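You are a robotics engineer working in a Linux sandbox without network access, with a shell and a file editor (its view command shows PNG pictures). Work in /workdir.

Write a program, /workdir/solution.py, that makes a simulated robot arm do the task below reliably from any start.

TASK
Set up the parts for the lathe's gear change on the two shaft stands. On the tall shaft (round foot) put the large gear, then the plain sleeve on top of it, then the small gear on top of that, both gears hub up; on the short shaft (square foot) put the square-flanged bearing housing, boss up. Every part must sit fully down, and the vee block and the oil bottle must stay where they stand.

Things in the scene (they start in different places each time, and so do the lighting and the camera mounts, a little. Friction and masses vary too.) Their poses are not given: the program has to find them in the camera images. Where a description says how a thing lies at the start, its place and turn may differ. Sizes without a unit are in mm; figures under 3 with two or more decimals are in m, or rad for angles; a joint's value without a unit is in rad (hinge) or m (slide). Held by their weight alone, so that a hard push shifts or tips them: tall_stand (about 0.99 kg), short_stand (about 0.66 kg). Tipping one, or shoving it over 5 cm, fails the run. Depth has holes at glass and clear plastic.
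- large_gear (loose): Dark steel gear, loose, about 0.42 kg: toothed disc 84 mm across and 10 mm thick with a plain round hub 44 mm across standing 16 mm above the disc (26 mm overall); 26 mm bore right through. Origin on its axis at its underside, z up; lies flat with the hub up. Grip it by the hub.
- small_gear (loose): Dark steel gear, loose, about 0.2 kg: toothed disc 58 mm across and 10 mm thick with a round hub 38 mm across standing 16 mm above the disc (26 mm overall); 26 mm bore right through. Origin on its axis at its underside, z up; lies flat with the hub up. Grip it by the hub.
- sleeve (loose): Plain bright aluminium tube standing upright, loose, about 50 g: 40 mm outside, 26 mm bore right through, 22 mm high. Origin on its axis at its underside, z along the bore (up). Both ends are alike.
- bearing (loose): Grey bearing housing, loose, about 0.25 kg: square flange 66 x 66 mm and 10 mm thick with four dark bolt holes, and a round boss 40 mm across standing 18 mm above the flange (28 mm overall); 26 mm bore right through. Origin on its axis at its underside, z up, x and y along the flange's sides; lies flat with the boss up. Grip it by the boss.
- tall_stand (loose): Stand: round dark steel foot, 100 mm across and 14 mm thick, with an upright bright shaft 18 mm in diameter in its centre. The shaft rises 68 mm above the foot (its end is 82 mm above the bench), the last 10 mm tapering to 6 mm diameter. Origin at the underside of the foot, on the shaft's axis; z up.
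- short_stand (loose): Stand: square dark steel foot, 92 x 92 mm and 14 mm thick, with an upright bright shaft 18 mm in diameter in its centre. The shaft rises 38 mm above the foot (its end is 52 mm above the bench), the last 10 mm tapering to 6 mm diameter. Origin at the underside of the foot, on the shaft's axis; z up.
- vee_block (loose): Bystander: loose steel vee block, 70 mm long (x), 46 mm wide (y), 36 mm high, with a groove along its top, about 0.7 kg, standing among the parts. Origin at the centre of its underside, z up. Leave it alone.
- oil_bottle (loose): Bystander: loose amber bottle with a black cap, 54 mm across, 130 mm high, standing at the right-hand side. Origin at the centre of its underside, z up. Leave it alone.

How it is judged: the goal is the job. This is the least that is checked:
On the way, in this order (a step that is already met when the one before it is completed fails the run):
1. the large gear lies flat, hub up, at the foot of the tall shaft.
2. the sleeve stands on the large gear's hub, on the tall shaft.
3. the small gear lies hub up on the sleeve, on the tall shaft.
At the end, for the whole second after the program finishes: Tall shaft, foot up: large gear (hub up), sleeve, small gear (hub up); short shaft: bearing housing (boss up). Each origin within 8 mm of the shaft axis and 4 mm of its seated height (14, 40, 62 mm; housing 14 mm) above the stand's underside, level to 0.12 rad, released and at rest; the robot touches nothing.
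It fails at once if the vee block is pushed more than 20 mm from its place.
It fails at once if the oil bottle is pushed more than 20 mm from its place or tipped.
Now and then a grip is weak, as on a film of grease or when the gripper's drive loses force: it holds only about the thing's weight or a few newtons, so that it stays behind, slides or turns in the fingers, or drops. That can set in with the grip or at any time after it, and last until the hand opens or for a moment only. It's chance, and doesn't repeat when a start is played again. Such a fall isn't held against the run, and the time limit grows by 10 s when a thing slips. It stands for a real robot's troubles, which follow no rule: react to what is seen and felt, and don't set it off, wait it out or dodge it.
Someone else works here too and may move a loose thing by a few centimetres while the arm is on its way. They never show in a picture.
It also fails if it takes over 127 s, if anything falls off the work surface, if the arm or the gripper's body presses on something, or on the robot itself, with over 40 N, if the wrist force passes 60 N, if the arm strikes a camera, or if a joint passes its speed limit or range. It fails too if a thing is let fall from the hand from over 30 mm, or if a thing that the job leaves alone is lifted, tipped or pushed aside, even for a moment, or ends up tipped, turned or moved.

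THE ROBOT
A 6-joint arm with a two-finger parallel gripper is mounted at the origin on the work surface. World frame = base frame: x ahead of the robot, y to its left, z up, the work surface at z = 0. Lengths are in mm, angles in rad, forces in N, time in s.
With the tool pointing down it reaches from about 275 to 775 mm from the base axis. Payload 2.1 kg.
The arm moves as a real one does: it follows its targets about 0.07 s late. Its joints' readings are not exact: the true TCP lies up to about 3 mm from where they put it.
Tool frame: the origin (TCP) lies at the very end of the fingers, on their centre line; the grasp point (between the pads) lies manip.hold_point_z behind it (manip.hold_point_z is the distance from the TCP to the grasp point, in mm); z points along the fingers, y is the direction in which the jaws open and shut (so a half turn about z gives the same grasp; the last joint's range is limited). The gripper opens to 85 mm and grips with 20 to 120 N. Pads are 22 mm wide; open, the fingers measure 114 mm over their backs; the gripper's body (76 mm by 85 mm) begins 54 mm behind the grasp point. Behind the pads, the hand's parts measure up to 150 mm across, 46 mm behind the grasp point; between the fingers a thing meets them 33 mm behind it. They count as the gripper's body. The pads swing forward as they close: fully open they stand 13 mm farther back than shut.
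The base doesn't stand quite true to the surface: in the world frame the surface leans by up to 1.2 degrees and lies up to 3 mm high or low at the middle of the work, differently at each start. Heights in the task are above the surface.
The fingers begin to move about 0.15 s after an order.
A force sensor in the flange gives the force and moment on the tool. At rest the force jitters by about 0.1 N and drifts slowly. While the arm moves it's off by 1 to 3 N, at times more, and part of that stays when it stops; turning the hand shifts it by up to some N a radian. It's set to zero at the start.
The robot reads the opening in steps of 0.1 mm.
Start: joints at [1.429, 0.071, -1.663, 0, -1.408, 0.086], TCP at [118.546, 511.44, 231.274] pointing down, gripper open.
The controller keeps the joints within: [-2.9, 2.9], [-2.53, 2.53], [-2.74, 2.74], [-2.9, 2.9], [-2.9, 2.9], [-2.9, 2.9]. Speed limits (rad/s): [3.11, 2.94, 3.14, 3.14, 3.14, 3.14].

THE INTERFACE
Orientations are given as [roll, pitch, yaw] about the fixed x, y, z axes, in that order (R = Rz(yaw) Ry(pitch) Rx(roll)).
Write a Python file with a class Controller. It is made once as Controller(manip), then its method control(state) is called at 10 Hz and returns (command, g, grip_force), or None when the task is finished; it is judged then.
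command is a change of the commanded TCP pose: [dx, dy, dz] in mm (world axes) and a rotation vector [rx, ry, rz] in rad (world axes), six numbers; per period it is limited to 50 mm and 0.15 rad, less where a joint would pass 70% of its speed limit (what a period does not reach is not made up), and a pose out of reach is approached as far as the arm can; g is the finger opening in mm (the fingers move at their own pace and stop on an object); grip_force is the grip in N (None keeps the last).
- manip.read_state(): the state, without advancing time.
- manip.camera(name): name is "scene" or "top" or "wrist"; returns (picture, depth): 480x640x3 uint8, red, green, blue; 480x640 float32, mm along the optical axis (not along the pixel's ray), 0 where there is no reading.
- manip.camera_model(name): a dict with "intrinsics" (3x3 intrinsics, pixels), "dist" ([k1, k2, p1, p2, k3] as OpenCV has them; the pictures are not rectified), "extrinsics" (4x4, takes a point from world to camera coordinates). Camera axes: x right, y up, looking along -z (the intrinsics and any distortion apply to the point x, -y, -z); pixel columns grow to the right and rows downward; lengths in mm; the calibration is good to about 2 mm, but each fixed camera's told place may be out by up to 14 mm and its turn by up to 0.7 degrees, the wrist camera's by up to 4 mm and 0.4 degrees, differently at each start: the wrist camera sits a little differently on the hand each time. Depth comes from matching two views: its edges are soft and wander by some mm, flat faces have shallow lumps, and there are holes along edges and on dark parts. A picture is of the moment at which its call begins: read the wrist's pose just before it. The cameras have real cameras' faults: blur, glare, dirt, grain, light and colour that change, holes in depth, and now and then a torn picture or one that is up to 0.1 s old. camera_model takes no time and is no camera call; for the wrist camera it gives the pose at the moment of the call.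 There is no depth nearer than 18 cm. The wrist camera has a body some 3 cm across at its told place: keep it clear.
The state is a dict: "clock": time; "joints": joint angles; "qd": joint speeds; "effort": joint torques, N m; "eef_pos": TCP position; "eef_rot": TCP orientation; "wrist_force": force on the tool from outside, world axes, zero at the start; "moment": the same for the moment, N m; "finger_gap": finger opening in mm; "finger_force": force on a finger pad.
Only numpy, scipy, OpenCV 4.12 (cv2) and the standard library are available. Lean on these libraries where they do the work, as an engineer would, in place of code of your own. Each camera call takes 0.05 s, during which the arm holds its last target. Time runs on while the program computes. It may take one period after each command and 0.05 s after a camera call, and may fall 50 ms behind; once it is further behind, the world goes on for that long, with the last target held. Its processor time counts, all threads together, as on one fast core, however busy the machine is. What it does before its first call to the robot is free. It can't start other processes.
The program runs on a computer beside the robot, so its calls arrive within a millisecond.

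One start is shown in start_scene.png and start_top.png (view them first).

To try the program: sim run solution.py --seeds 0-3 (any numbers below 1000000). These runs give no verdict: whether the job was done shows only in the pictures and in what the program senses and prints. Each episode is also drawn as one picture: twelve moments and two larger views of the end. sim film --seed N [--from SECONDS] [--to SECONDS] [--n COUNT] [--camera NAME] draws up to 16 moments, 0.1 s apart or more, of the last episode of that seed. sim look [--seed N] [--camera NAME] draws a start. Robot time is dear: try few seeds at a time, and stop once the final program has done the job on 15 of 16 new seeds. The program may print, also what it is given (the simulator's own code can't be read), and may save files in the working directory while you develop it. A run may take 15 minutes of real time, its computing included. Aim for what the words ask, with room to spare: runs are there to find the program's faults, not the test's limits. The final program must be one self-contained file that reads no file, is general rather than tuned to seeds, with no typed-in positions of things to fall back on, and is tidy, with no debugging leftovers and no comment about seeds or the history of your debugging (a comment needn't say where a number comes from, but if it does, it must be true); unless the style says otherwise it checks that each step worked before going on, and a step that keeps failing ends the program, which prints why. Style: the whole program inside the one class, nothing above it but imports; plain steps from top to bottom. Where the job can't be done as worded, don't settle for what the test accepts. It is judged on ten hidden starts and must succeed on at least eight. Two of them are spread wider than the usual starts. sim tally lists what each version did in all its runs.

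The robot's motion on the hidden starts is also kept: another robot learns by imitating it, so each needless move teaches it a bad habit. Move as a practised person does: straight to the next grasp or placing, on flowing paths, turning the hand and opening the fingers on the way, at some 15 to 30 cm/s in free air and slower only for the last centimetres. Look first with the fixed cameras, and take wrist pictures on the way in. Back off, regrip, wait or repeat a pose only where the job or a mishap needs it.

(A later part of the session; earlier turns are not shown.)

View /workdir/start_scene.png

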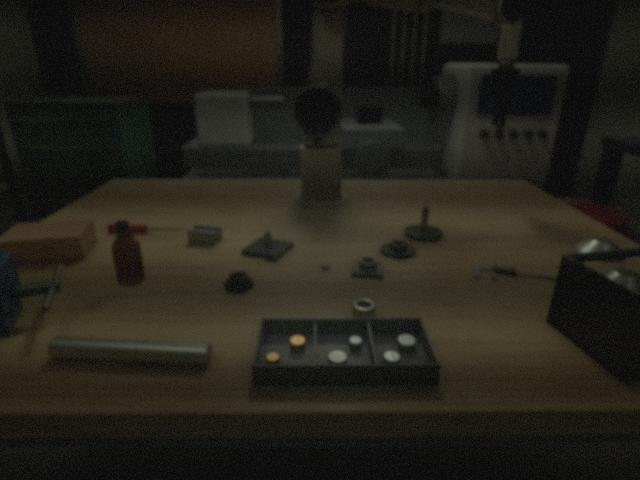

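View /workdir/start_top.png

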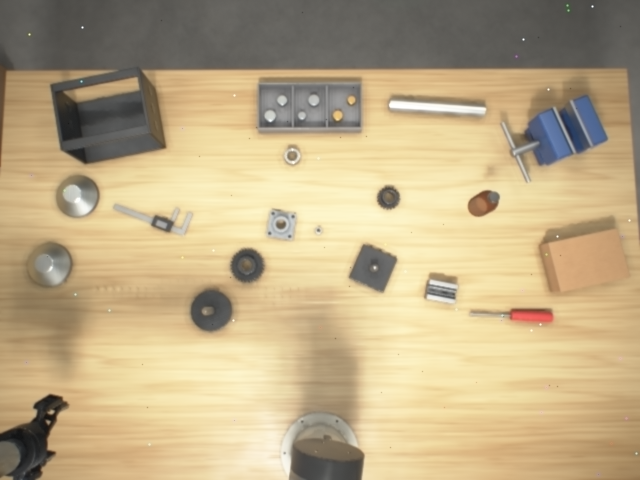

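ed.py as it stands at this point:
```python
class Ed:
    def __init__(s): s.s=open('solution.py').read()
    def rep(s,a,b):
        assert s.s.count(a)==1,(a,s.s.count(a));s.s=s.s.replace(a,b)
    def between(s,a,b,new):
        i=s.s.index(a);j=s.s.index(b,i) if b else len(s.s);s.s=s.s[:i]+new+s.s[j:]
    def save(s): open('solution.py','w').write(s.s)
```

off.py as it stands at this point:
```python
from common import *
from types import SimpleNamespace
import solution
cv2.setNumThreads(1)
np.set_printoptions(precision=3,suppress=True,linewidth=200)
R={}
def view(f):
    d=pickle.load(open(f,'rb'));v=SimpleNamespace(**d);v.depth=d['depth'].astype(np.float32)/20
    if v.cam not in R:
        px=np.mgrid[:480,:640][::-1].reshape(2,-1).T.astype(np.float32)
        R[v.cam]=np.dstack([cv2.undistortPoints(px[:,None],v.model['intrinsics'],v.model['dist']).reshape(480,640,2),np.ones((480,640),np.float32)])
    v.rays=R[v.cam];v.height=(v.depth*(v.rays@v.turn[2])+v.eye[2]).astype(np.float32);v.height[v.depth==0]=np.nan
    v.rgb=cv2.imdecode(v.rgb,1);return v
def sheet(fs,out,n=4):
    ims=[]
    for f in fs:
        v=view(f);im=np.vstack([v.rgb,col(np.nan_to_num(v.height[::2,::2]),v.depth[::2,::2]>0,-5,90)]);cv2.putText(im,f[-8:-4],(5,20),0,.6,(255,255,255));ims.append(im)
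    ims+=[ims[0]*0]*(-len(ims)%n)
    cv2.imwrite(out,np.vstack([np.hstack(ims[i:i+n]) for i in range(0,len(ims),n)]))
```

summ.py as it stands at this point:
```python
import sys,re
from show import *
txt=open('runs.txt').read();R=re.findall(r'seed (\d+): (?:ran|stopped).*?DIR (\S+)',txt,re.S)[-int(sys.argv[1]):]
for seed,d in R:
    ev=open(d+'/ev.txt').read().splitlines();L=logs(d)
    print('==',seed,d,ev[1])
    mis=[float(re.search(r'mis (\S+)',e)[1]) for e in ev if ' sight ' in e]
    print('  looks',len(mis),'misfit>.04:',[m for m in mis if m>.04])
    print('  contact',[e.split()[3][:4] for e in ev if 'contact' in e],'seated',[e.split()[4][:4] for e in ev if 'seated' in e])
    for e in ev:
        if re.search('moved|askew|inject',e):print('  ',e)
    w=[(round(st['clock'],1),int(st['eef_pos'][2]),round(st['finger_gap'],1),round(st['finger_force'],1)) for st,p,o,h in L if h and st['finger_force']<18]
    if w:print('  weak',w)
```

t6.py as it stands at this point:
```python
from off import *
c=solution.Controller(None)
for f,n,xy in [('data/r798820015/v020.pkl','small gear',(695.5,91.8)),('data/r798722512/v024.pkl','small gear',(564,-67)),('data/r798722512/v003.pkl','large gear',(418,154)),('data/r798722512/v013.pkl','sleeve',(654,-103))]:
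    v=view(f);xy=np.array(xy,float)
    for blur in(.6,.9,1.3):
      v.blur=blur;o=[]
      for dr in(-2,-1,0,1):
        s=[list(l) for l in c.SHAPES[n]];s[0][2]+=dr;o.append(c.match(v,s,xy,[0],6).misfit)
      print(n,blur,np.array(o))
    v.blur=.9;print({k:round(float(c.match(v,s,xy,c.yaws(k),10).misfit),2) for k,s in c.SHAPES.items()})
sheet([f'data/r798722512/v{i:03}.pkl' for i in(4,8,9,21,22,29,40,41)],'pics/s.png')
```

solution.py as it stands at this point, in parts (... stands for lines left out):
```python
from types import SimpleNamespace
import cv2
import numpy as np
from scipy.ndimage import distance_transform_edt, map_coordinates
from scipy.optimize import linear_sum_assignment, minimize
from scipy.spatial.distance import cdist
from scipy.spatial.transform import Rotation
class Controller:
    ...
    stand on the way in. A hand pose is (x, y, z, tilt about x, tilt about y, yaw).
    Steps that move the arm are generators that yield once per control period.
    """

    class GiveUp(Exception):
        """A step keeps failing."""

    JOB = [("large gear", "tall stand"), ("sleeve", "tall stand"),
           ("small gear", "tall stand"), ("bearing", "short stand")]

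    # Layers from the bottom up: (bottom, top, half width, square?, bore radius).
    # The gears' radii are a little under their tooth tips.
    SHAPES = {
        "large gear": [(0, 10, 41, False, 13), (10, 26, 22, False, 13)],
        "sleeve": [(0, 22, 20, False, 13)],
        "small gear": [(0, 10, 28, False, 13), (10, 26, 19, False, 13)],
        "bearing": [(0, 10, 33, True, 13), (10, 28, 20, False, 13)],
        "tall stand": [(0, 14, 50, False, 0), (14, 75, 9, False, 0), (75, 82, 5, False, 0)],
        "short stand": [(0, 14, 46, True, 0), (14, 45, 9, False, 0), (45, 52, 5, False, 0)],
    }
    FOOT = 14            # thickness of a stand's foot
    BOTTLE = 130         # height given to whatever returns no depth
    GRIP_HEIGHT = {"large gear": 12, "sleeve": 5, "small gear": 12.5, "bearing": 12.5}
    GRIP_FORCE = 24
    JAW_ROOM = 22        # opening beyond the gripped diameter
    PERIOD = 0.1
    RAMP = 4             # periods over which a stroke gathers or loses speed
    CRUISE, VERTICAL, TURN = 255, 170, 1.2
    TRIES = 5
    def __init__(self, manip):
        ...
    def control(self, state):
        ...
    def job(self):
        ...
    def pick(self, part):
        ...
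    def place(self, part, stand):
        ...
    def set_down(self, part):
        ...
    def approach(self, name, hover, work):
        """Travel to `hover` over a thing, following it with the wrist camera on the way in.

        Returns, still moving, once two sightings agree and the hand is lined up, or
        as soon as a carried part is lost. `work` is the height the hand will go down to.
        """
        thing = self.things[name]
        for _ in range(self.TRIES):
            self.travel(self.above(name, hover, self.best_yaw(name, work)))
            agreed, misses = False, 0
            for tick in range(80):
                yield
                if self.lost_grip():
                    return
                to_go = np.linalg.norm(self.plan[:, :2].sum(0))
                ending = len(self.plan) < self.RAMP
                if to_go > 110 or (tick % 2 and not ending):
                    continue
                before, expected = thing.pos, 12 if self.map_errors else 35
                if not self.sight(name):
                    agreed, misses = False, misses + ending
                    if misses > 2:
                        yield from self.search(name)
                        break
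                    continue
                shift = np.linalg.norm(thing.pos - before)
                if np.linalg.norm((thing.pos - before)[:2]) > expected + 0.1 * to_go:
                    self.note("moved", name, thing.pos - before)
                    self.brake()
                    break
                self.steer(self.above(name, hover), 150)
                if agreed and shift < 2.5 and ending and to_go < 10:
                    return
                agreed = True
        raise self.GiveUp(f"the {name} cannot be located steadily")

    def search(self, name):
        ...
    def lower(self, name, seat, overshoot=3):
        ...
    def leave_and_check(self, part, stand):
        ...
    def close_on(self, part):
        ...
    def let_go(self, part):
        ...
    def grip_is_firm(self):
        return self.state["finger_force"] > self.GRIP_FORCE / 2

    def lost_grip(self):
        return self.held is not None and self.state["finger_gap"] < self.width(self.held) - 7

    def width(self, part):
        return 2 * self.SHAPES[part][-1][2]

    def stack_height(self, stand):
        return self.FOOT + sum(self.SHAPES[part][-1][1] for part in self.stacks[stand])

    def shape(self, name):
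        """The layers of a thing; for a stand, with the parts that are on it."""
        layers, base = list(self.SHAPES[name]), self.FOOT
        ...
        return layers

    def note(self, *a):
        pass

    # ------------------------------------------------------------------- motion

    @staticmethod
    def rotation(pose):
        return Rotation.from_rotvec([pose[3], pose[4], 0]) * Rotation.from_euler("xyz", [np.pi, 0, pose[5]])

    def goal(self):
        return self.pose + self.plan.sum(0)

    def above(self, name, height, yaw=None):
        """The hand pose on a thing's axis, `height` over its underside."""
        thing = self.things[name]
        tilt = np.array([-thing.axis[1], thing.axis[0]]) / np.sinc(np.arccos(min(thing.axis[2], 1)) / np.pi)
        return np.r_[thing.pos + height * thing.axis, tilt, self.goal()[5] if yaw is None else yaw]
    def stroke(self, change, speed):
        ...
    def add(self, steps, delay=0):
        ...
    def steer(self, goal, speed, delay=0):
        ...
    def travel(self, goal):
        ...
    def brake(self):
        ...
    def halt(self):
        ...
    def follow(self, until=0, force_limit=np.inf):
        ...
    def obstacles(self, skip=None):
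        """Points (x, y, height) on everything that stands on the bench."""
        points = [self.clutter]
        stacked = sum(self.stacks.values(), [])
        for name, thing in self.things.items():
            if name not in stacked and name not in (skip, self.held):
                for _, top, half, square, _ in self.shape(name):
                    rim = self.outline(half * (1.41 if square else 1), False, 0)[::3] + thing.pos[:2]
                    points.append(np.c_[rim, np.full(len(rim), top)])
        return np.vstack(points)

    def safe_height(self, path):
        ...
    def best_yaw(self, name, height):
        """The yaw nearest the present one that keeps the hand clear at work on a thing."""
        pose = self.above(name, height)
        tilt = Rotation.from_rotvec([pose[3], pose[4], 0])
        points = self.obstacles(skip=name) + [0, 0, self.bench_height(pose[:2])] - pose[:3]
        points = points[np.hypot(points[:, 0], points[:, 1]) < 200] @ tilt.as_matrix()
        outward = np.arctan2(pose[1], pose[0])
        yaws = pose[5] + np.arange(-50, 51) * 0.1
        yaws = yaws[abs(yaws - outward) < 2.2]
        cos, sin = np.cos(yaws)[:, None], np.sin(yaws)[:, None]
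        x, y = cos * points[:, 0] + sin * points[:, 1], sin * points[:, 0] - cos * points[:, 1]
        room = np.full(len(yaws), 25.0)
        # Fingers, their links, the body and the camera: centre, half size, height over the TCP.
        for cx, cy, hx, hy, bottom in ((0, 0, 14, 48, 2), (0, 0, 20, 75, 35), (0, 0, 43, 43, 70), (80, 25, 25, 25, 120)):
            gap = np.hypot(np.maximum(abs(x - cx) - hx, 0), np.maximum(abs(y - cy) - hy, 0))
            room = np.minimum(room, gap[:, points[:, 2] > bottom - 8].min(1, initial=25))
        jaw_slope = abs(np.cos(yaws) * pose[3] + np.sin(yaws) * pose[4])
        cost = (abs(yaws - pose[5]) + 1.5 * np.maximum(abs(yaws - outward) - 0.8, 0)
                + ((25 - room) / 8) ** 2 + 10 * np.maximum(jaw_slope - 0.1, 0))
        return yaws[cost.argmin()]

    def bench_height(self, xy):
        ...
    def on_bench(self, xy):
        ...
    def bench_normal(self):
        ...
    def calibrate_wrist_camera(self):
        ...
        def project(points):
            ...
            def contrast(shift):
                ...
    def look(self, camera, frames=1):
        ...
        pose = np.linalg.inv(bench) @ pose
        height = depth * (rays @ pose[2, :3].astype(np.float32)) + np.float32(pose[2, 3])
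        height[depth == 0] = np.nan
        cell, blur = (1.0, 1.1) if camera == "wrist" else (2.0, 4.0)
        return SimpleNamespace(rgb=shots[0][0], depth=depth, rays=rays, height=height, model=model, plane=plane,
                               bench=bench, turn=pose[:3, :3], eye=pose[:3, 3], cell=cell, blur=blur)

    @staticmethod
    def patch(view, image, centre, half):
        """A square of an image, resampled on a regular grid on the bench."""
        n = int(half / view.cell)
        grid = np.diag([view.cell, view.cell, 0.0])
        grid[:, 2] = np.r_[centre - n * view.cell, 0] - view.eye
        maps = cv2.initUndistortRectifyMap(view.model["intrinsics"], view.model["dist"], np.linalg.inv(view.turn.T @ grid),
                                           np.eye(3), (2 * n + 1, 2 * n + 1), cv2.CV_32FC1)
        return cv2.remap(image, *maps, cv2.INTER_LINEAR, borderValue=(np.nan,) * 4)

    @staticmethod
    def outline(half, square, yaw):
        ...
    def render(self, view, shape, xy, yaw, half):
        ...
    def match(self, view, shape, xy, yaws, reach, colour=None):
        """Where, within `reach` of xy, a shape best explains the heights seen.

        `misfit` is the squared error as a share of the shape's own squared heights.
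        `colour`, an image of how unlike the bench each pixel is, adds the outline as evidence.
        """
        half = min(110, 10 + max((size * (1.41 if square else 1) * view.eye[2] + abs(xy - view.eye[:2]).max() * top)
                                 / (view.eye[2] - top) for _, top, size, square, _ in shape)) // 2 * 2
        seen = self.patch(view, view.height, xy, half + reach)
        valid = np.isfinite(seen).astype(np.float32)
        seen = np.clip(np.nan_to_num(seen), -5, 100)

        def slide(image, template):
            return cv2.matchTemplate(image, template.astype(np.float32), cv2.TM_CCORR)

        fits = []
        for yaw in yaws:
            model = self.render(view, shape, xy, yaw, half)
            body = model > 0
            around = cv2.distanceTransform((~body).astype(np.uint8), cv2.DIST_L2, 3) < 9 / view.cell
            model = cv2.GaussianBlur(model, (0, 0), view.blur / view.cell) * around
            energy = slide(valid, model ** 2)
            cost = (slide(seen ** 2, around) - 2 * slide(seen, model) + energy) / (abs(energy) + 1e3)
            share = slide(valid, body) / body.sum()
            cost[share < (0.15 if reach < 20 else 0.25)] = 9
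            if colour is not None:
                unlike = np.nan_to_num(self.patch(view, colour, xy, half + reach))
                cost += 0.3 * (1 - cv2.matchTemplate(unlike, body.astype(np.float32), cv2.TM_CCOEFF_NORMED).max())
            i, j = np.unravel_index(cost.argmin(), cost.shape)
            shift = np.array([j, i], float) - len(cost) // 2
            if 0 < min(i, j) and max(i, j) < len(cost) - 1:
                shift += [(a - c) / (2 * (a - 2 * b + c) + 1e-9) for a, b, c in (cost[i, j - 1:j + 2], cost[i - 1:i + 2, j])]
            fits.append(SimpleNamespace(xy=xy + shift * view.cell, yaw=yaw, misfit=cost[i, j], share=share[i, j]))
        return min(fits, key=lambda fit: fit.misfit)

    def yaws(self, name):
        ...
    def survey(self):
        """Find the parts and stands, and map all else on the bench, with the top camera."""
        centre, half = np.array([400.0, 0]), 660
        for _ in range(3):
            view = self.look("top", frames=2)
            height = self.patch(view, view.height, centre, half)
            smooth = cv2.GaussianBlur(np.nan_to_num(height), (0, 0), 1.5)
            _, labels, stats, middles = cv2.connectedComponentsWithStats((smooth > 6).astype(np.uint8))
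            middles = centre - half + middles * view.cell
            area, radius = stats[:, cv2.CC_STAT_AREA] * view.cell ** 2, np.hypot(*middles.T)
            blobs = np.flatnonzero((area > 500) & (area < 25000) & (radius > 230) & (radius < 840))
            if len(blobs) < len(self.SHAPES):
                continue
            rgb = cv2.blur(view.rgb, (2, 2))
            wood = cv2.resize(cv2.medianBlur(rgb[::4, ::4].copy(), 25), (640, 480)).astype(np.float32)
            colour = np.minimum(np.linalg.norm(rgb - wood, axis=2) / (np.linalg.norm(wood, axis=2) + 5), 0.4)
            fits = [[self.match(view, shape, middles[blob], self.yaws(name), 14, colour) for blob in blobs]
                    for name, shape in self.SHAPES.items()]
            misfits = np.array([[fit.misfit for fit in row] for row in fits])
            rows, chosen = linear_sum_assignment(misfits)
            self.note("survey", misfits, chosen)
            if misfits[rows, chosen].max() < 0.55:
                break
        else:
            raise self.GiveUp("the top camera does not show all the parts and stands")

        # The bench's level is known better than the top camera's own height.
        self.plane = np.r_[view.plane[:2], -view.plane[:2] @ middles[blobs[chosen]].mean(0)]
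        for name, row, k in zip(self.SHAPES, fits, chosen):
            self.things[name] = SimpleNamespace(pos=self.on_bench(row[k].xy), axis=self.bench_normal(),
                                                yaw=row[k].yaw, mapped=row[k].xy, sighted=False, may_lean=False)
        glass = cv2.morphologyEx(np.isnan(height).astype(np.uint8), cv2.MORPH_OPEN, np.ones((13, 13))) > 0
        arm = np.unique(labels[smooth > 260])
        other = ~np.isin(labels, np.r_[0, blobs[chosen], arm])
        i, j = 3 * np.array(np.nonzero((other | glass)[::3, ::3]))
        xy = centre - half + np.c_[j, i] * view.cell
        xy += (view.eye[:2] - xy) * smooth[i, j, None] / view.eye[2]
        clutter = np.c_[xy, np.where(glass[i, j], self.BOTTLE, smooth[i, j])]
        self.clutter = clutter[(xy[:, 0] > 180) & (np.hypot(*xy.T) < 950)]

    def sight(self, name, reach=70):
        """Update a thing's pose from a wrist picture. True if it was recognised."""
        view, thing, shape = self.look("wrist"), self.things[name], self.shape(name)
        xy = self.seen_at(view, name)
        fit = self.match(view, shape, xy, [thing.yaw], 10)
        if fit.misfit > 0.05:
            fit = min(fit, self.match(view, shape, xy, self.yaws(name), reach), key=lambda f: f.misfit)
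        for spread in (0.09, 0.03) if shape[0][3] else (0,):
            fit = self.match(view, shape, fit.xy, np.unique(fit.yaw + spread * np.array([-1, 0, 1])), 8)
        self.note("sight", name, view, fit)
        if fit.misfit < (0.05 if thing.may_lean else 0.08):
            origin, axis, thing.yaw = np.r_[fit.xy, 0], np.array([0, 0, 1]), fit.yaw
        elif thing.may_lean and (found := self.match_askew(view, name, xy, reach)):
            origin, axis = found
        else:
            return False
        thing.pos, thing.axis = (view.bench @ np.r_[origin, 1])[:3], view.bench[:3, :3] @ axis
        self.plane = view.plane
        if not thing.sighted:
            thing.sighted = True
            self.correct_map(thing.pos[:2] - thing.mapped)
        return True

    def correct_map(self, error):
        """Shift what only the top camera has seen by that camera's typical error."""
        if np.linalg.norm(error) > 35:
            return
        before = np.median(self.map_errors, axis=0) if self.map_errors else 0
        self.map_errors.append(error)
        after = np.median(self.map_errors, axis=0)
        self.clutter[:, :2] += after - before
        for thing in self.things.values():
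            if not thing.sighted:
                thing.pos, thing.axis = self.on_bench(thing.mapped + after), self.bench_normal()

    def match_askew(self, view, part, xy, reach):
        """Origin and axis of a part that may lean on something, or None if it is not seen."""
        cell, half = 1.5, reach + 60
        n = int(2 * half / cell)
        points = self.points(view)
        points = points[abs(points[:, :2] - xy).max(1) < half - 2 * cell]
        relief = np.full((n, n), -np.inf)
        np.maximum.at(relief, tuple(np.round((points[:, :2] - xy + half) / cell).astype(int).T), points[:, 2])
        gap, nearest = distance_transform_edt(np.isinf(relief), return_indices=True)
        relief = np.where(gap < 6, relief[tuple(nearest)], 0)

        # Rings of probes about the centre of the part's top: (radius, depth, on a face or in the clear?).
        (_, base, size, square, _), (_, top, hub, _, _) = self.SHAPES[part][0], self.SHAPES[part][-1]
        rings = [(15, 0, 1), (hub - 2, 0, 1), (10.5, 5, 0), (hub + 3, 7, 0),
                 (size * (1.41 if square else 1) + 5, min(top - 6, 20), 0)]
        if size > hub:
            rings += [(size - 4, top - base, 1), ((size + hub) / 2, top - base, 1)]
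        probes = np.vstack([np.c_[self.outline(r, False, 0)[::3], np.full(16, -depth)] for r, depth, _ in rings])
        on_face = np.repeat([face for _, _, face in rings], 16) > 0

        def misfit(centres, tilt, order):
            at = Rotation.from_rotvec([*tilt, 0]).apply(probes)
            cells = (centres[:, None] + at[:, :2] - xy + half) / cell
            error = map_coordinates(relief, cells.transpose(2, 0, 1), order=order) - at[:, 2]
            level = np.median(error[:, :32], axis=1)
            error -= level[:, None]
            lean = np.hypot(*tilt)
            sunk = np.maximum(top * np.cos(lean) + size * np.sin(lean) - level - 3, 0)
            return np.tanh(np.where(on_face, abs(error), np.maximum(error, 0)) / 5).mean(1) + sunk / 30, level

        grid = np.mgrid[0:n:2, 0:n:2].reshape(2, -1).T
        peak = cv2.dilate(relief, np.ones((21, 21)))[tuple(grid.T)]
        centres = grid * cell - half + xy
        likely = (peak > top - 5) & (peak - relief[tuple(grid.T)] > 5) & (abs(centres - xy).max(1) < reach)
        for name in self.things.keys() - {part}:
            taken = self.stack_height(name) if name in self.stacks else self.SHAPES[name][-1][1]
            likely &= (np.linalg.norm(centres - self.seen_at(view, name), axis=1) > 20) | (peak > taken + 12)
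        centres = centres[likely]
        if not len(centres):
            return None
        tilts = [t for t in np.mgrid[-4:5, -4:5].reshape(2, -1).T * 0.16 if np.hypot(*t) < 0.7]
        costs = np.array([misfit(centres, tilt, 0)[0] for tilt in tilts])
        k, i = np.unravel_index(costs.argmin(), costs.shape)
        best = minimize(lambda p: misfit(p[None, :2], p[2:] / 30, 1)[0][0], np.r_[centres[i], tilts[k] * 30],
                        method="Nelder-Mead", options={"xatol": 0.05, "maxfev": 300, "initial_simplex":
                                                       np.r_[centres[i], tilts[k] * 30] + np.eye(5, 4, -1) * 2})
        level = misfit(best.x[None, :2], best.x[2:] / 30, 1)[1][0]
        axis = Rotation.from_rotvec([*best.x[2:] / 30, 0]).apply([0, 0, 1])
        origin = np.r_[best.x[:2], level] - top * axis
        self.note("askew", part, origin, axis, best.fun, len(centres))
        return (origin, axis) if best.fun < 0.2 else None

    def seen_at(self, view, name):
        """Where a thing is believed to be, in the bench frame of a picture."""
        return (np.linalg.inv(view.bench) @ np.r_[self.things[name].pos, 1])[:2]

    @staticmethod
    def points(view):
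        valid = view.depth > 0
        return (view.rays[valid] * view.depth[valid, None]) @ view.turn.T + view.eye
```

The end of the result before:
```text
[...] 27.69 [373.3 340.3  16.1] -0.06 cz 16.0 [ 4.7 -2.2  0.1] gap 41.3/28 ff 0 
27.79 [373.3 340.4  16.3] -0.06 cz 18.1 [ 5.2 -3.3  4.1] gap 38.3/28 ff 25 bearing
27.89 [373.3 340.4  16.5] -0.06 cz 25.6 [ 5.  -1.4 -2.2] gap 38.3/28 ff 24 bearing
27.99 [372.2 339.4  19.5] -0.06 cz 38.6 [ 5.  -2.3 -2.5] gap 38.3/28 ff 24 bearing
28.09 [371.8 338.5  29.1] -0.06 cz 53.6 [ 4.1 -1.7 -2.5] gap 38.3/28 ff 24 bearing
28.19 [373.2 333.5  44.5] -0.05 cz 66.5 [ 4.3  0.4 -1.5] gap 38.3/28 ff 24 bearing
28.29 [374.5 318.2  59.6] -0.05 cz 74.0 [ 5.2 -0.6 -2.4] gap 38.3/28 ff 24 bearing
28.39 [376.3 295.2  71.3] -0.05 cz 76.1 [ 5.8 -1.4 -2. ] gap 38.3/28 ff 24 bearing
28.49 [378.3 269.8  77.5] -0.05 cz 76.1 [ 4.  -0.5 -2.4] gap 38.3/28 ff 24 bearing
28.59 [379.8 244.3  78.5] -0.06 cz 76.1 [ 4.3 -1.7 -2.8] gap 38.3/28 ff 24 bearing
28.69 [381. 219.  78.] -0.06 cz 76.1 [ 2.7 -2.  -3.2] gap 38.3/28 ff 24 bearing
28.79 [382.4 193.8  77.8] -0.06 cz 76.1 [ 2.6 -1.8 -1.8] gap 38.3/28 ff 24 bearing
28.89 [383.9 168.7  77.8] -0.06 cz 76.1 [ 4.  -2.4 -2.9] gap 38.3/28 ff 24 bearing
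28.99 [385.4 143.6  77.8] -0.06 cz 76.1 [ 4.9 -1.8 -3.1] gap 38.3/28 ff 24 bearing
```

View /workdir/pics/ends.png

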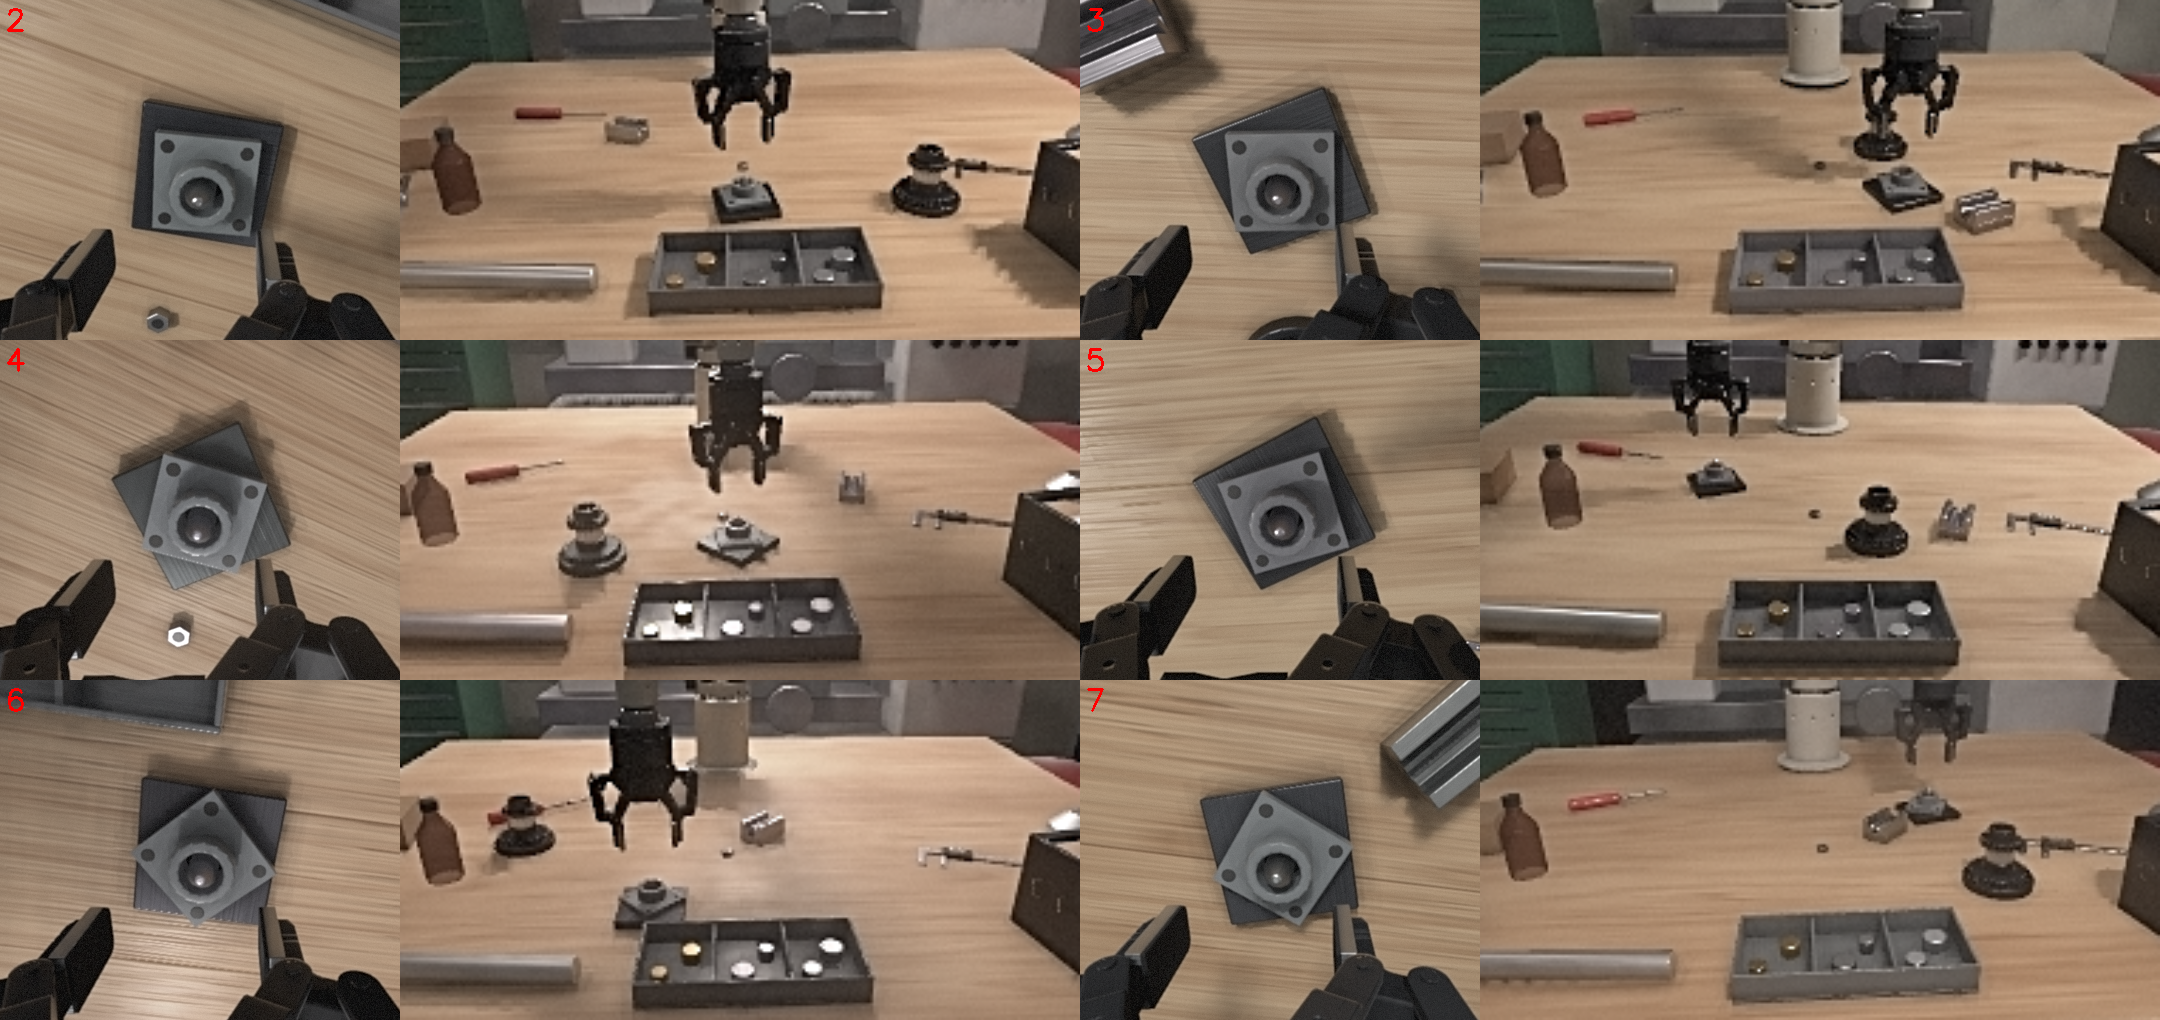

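```bash
cd /workdir; python3 - <<'E'
from ed import *
e=Ed()
e.rep("self.GRIP_FORCE / 2","self.GRIP_FORCE / 3")
e.between("                before, expected =","        raise self.GiveUp(f\"the {name} cannot",'''                before, doubt = thing.pos, 12 + 0.1 * to_go if thing.sighted else 40
                if not self.sight(name):
                    agreed, misses = False, misses + ending
                    if misses > 2:
                        yield from self.search(name)
                        break
                    continue
                shift = np.linalg.norm(thing.pos - before)
                if shift > doubt or abs(self.best_yaw(name, work) - self.goal()[5]) > 0.35:
                    self.note("moved", name, thing.pos - before, self.best_yaw(name, work) - self.goal()[5])
                    self.brake()
                    break
                self.steer(self.above(name, hover), 150)
                if agreed and shift < 2.5 and ending and to_go < 10:
                    return
                agreed = True
''')
e.rep("""        points = self.obstacles(skip=name) + [0, 0, self.bench_height(pose[:2])] - pose[:3]
""","""        points = np.vstack([self.obstacles(skip=name), self.things[name].neighbours])
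        points = points + [0, 0, self.bench_height(pose[:2])] - pose[:3]
""")
e.rep("sighted=False, may_lean=False)","sighted=False, may_lean=False,\n                                                neighbours=np.zeros((0, 3)))")
e.rep("""        if not thing.sighted:
            thing.sighted = True
""","""        if name not in self.stacks:
            points = self.points(view, cv2.erode(np.nan_to_num(view.height), np.ones((3, 3))) > 6)[::25]
            distance = np.linalg.norm(points[:, :2] - origin[:2], axis=1)
            points = points[(distance > self.radius(shape[0]) + 10) & (distance < 150)]
            thing.neighbours = points + np.r_[thing.pos[:2] - origin[:2], 0]
        if not thing.sighted:
            thing.sighted = True
""")
e.between("    def correct_map","        self.clutter[:, :2] +=",'''    def correct_map(self, error):
        """Shift what only the top camera has seen by that camera's typical error."""
        before = np.median(self.map_errors, axis=0) if len(self.map_errors) > 1 else 0
        self.map_errors.append(error)
        # One error alone says little: that thing may have been moved.
        after = np.median(self.map_errors, axis=0) if len(self.map_errors) > 1 else 0
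''')
e.rep("""    def points(view):
        valid = view.depth > 0
""","""    def points(view, mask=True):
        \"\"\"A picture's pixels as points in its bench frame.\"\"\"
        valid = (view.depth > 0) & mask
""")
e.rep("""    def stack_height(""","""    @staticmethod
    def radius(layer):
        \"\"\"How far a layer reaches from its axis.\"\"\"
        return layer[2] * (np.sqrt(2) if layer[3] else 1)

    def stack_height(""")
e.rep("""                for _, top, half, square, _ in self.shape(name):
                    rim = self.outline(half * (1.41 if square else 1), False, 0)[::3] + thing.pos[:2]
                    points.append(np.c_[rim, np.full(len(rim), top)])
""","""                for layer in self.shape(name):
                    rim = self.outline(self.radius(layer), False, 0)[::3] + thing.pos[:2]
                    points.append(np.c_[rim, np.full(len(rim), layer[1])])
""")
e.rep("""        half = min(110, 10 + max((size * (1.41 if square else 1) * view.eye[2] + abs(xy - view.eye[:2]).max() * top)
                                 / (view.eye[2] - top) for _, top, size, square, _ in shape)) // 2 * 2
""","""        aside, up = abs(xy - view.eye[:2]).max(), view.eye[2]
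        extent = max((self.radius(layer) * up + aside * layer[1]) / (up - layer[1]) for layer in shape)
        half = min(110, extent + 10) // 2 * 2
""")
e.rep("(_, base, size, square, _), (_, top","(_, base, size, _, _), (_, top")
e.rep("(size * (1.41 if square else 1) + 5,","(self.radius(self.SHAPES[part][0]) + 5,")
e.rep("(0.05 if thing.may_lean else 0.08)","(0.15 if name in self.stacks else 0.05 if thing.may_lean else 0.08)")
e.save()
E
cat > t8.py <<'E'
from off import *
c=solution.Controller(None);ims=[]
for f,xy in(('data/r210486814/v006.pkl',(662,273.7)),('data/r210486814/v007.pkl',(662,273.7)),('data/r210486814/v008.pkl',(662,273.7)),('data/r210489853/v008.pkl',(459.7,114))):
    v=view(f);xy=np.array(xy);h=c.patch(v,v.height,xy,90);r=c.render(v,c.SHAPES['tall stand'],xy,0,90)
    ims.append(np.vstack([col(np.nan_to_num(h),np.isfinite(h),-5,80),col(np.nan_to_num(h-r),np.isfinite(h),-15,15)]))
cv2.imwrite('pics/s.png',cv2.resize(np.hstack(ims),None,fx=2,fy=2,interpolation=0))
E
python3 t8.py
cat > inject.py <<'E'

Dev = Controller
class Controller(Dev):
    WHEN = {"large gear": 75, "sleeve": 55, "small gear": 60, "bearing": 70}
    def control(s, st):
        if not hasattr(s,'done'): s.done=set(); s.k=0
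        if s.k>0:
            st=dict(st,finger_gap=s.w-(12 if s.k==1 else 1),finger_force=0.)
        r=super().control(st)
        if r is None: return r
        if s.k>0:
            s.k-=1; return r[0],max(r[1],s.w+4),r[2]
        if s.held and s.held not in s.done and len(s.plan):
            d=np.linalg.norm(st['eef_pos'][:2]-s.goal()[:2])
            if 20<d<s.WHEN[s.held]+55:
                s.done.add(s.held); s.k=3; s.w=s.width(s.held); s.out('inject',s.held,d,st['eef_pos']); return r[0],s.w+4,r[2]
        return r
E
cat solution.py devtail.py inject.py > inj.py; sim run inj.py --seeds 20-21 | tee -a runs.txt; python3 summ.py 2
```

View /workdir/pics/s.png

```text
seed 20: ran (34.5 s, 4.0 s of it while the program computed)
  peaks (forces smoothed over 0.04 s; joint_speed as a share of its limit): {'wrist_N': 18.26, 'joint_speed': 0.51}; upsets: ['large_gear was moved 26 mm at 3.9 s']
  printed:
    DIR data/r391336063
    The large gear slipped from the fingers.
    The sleeve slipped from the fingers.
    The sleeve is not seated on the tall stand.
    The small gear slipped from the fingers.
    The small gear is not seated on the tall stand.
    Stopped: the small gear is nowhere to be seen standing upright
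seed 21: ran (23.26 s, 1.96 s of it while the program computed)
  peaks (forces smoothed over 0.04 s; joint_speed as a share of its limit): {'wrist_N': 17.17, 'joint_speed': 0.34}
  printed:
    DIR data/r391258564
    The large gear slipped from the fingers.
    The sleeve slipped from the fingers.
    The sleeve is not seated on the tall stand.
    Stopped: the sleeve is nowhere to be seen standing upright
seed 20 drawn, picture: /workdir/pics/film_24_20.png
seed 21 drawn, picture: /workdir/pics/film_24_21.png
2 run
== 20 data/r391336063 0.00 survey [0.09 0.17 0.13 0.13 0.04 0.08]
  looks 45 misfit>.04: [0.834, 0.606, 0.586, 0.615, 0.611, 0.578, 0.603, 0.987, 0.168, 0.081, 0.794, 0.882, 0.886, 0.873, 0.302, 0.293]
  contact ['1.40', '0.43'] seated ['0.78', '0.00', '0.00', '0.00', '0.72', '0.0', '0.0', '0.0']
   6.48 inject large gear 126.9920640555484 [ 524.38 -231.49   94.39]
   6.98 askew 7 large gear [ 482.09 -169.17   12.93] [ 0.06 -0.24  0.97] 0.04559933284566693 1444
   7.39 askew 8 large gear [ 486.31 -191.57    8.6 ] [ 0.06 -0.21  0.98] 0.04690791888319606 1238
   7.39 moved 8 large gear [  4.25 -22.44  -4.08] -0.40000000000000013
   7.82 askew 9 large gear [ 486.05 -191.56    8.61] [ 0.05 -0.21  0.98] 0.06330854116849612 1138
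   8.27 askew 10 large gear [ 485.56 -191.36    8.7 ] [ 0.06 -0.21  0.98] 0.058353538474288334 1133
   8.73 askew 11 large gear [ 485.06 -191.32    8.79] [ 0.05 -0.21  0.98] 0.04981783544870962 988
   9.18 askew 12 large gear [ 485.52 -191.55    8.62] [ 0.05 -0.21  0.98] 0.046488401717595336 1132
   9.54 askew 13 large gear [ 485.53 -191.68    8.79] [ 0.05 -0.2   0.98] 0.03569234437980772 1101
   18.00 inject sleeve 103.4378030404515 [502.15 -19.72 106.01]
   27.95 inject small gear 106.08646538525903 [565.72 -77.85 112.23]
   29.20 askew 50 small gear [ 466.31 -121.36   37.81] [0.09 0.44 0.9 ] 0.4840295467754961 1261
   29.97 askew 51 small gear [ 467.33 -116.4    36.94] [ 0.01 -0.01  1.  ] 0.2947222514080514 1268
   30.34 askew 52 small gear [ 460.34 -113.93   42.46] [ 0.47 -0.19  0.86] 0.44994003365808666 1264
   31.73 askew 53 small gear [ 464.43 -114.33   35.87] [ 0.33 -0.24  0.91] 0.4549326837343061 2294
   32.46 askew 54 small gear [ 461.4  -121.04   38.21] [0.36 0.16 0.92] 0.43411703709903243 2470
  weak [(6.6, 108, 43, 0.0), (6.7, 111, 43, 0.0), (18.1, 105, 39, 0.0), (18.2, 105, 39, 0.0), (28.1, 111, 37, 0.0), (28.2, 112, 37, 0.0)]
== 21 data/r391258564 0.00 survey [0.09 0.17 0.13 0.11 0.05 0.05]
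  looks 29 misfit>.04: [0.978, 0.135, 9.0, 0.684, 1.0, 0.777, 0.196, 0.058, 0.061, 0.068, 0.943, 0.87, 0.866, 0.29, 0.478]
  contact ['0.37'] seated ['0.81', '0.00', '0.00', '0.0']
   5.41 inject large gear 109.17810444682186 [551.01 148.2  103.7 ]
   5.91 askew 7 large gear [527.84 150.26   4.44] [-0.08  0.06  1.  ] 0.04173092952212037 1006
   17.39 inject sleeve 101.68035586391397 [445.45  46.06 104.32]
   18.54 askew 30 sleeve [425.48 149.02  27.7 ] [ 0.47 -0.32  0.82] 0.43380198686091126 1346
   19.38 askew 31 sleeve [432.77 148.46  25.36] [-0.29 -0.29  0.91] 0.4157737538810068 1493
   19.73 askew 32 sleeve [428.76 146.8   19.66] [ 0.06 -0.05  1.  ] 0.23480560261863515 1470
   21.10 askew 33 sleeve [429.68 146.22  19.71] [ 0.04 -0.1   0.99] 0.2088761193897007 1954
   21.52 askew 34 sleeve [428.63 145.88  20.51] [ 0.07 -0.17  0.98] 0.2817753524543319 2064
  weak [(5.5, 110, 43, 0.0), (5.7, 112, 43, 0.0), (17.5, 104, 39, 0.0), (17.6, 104, 39, 0.0)]
```

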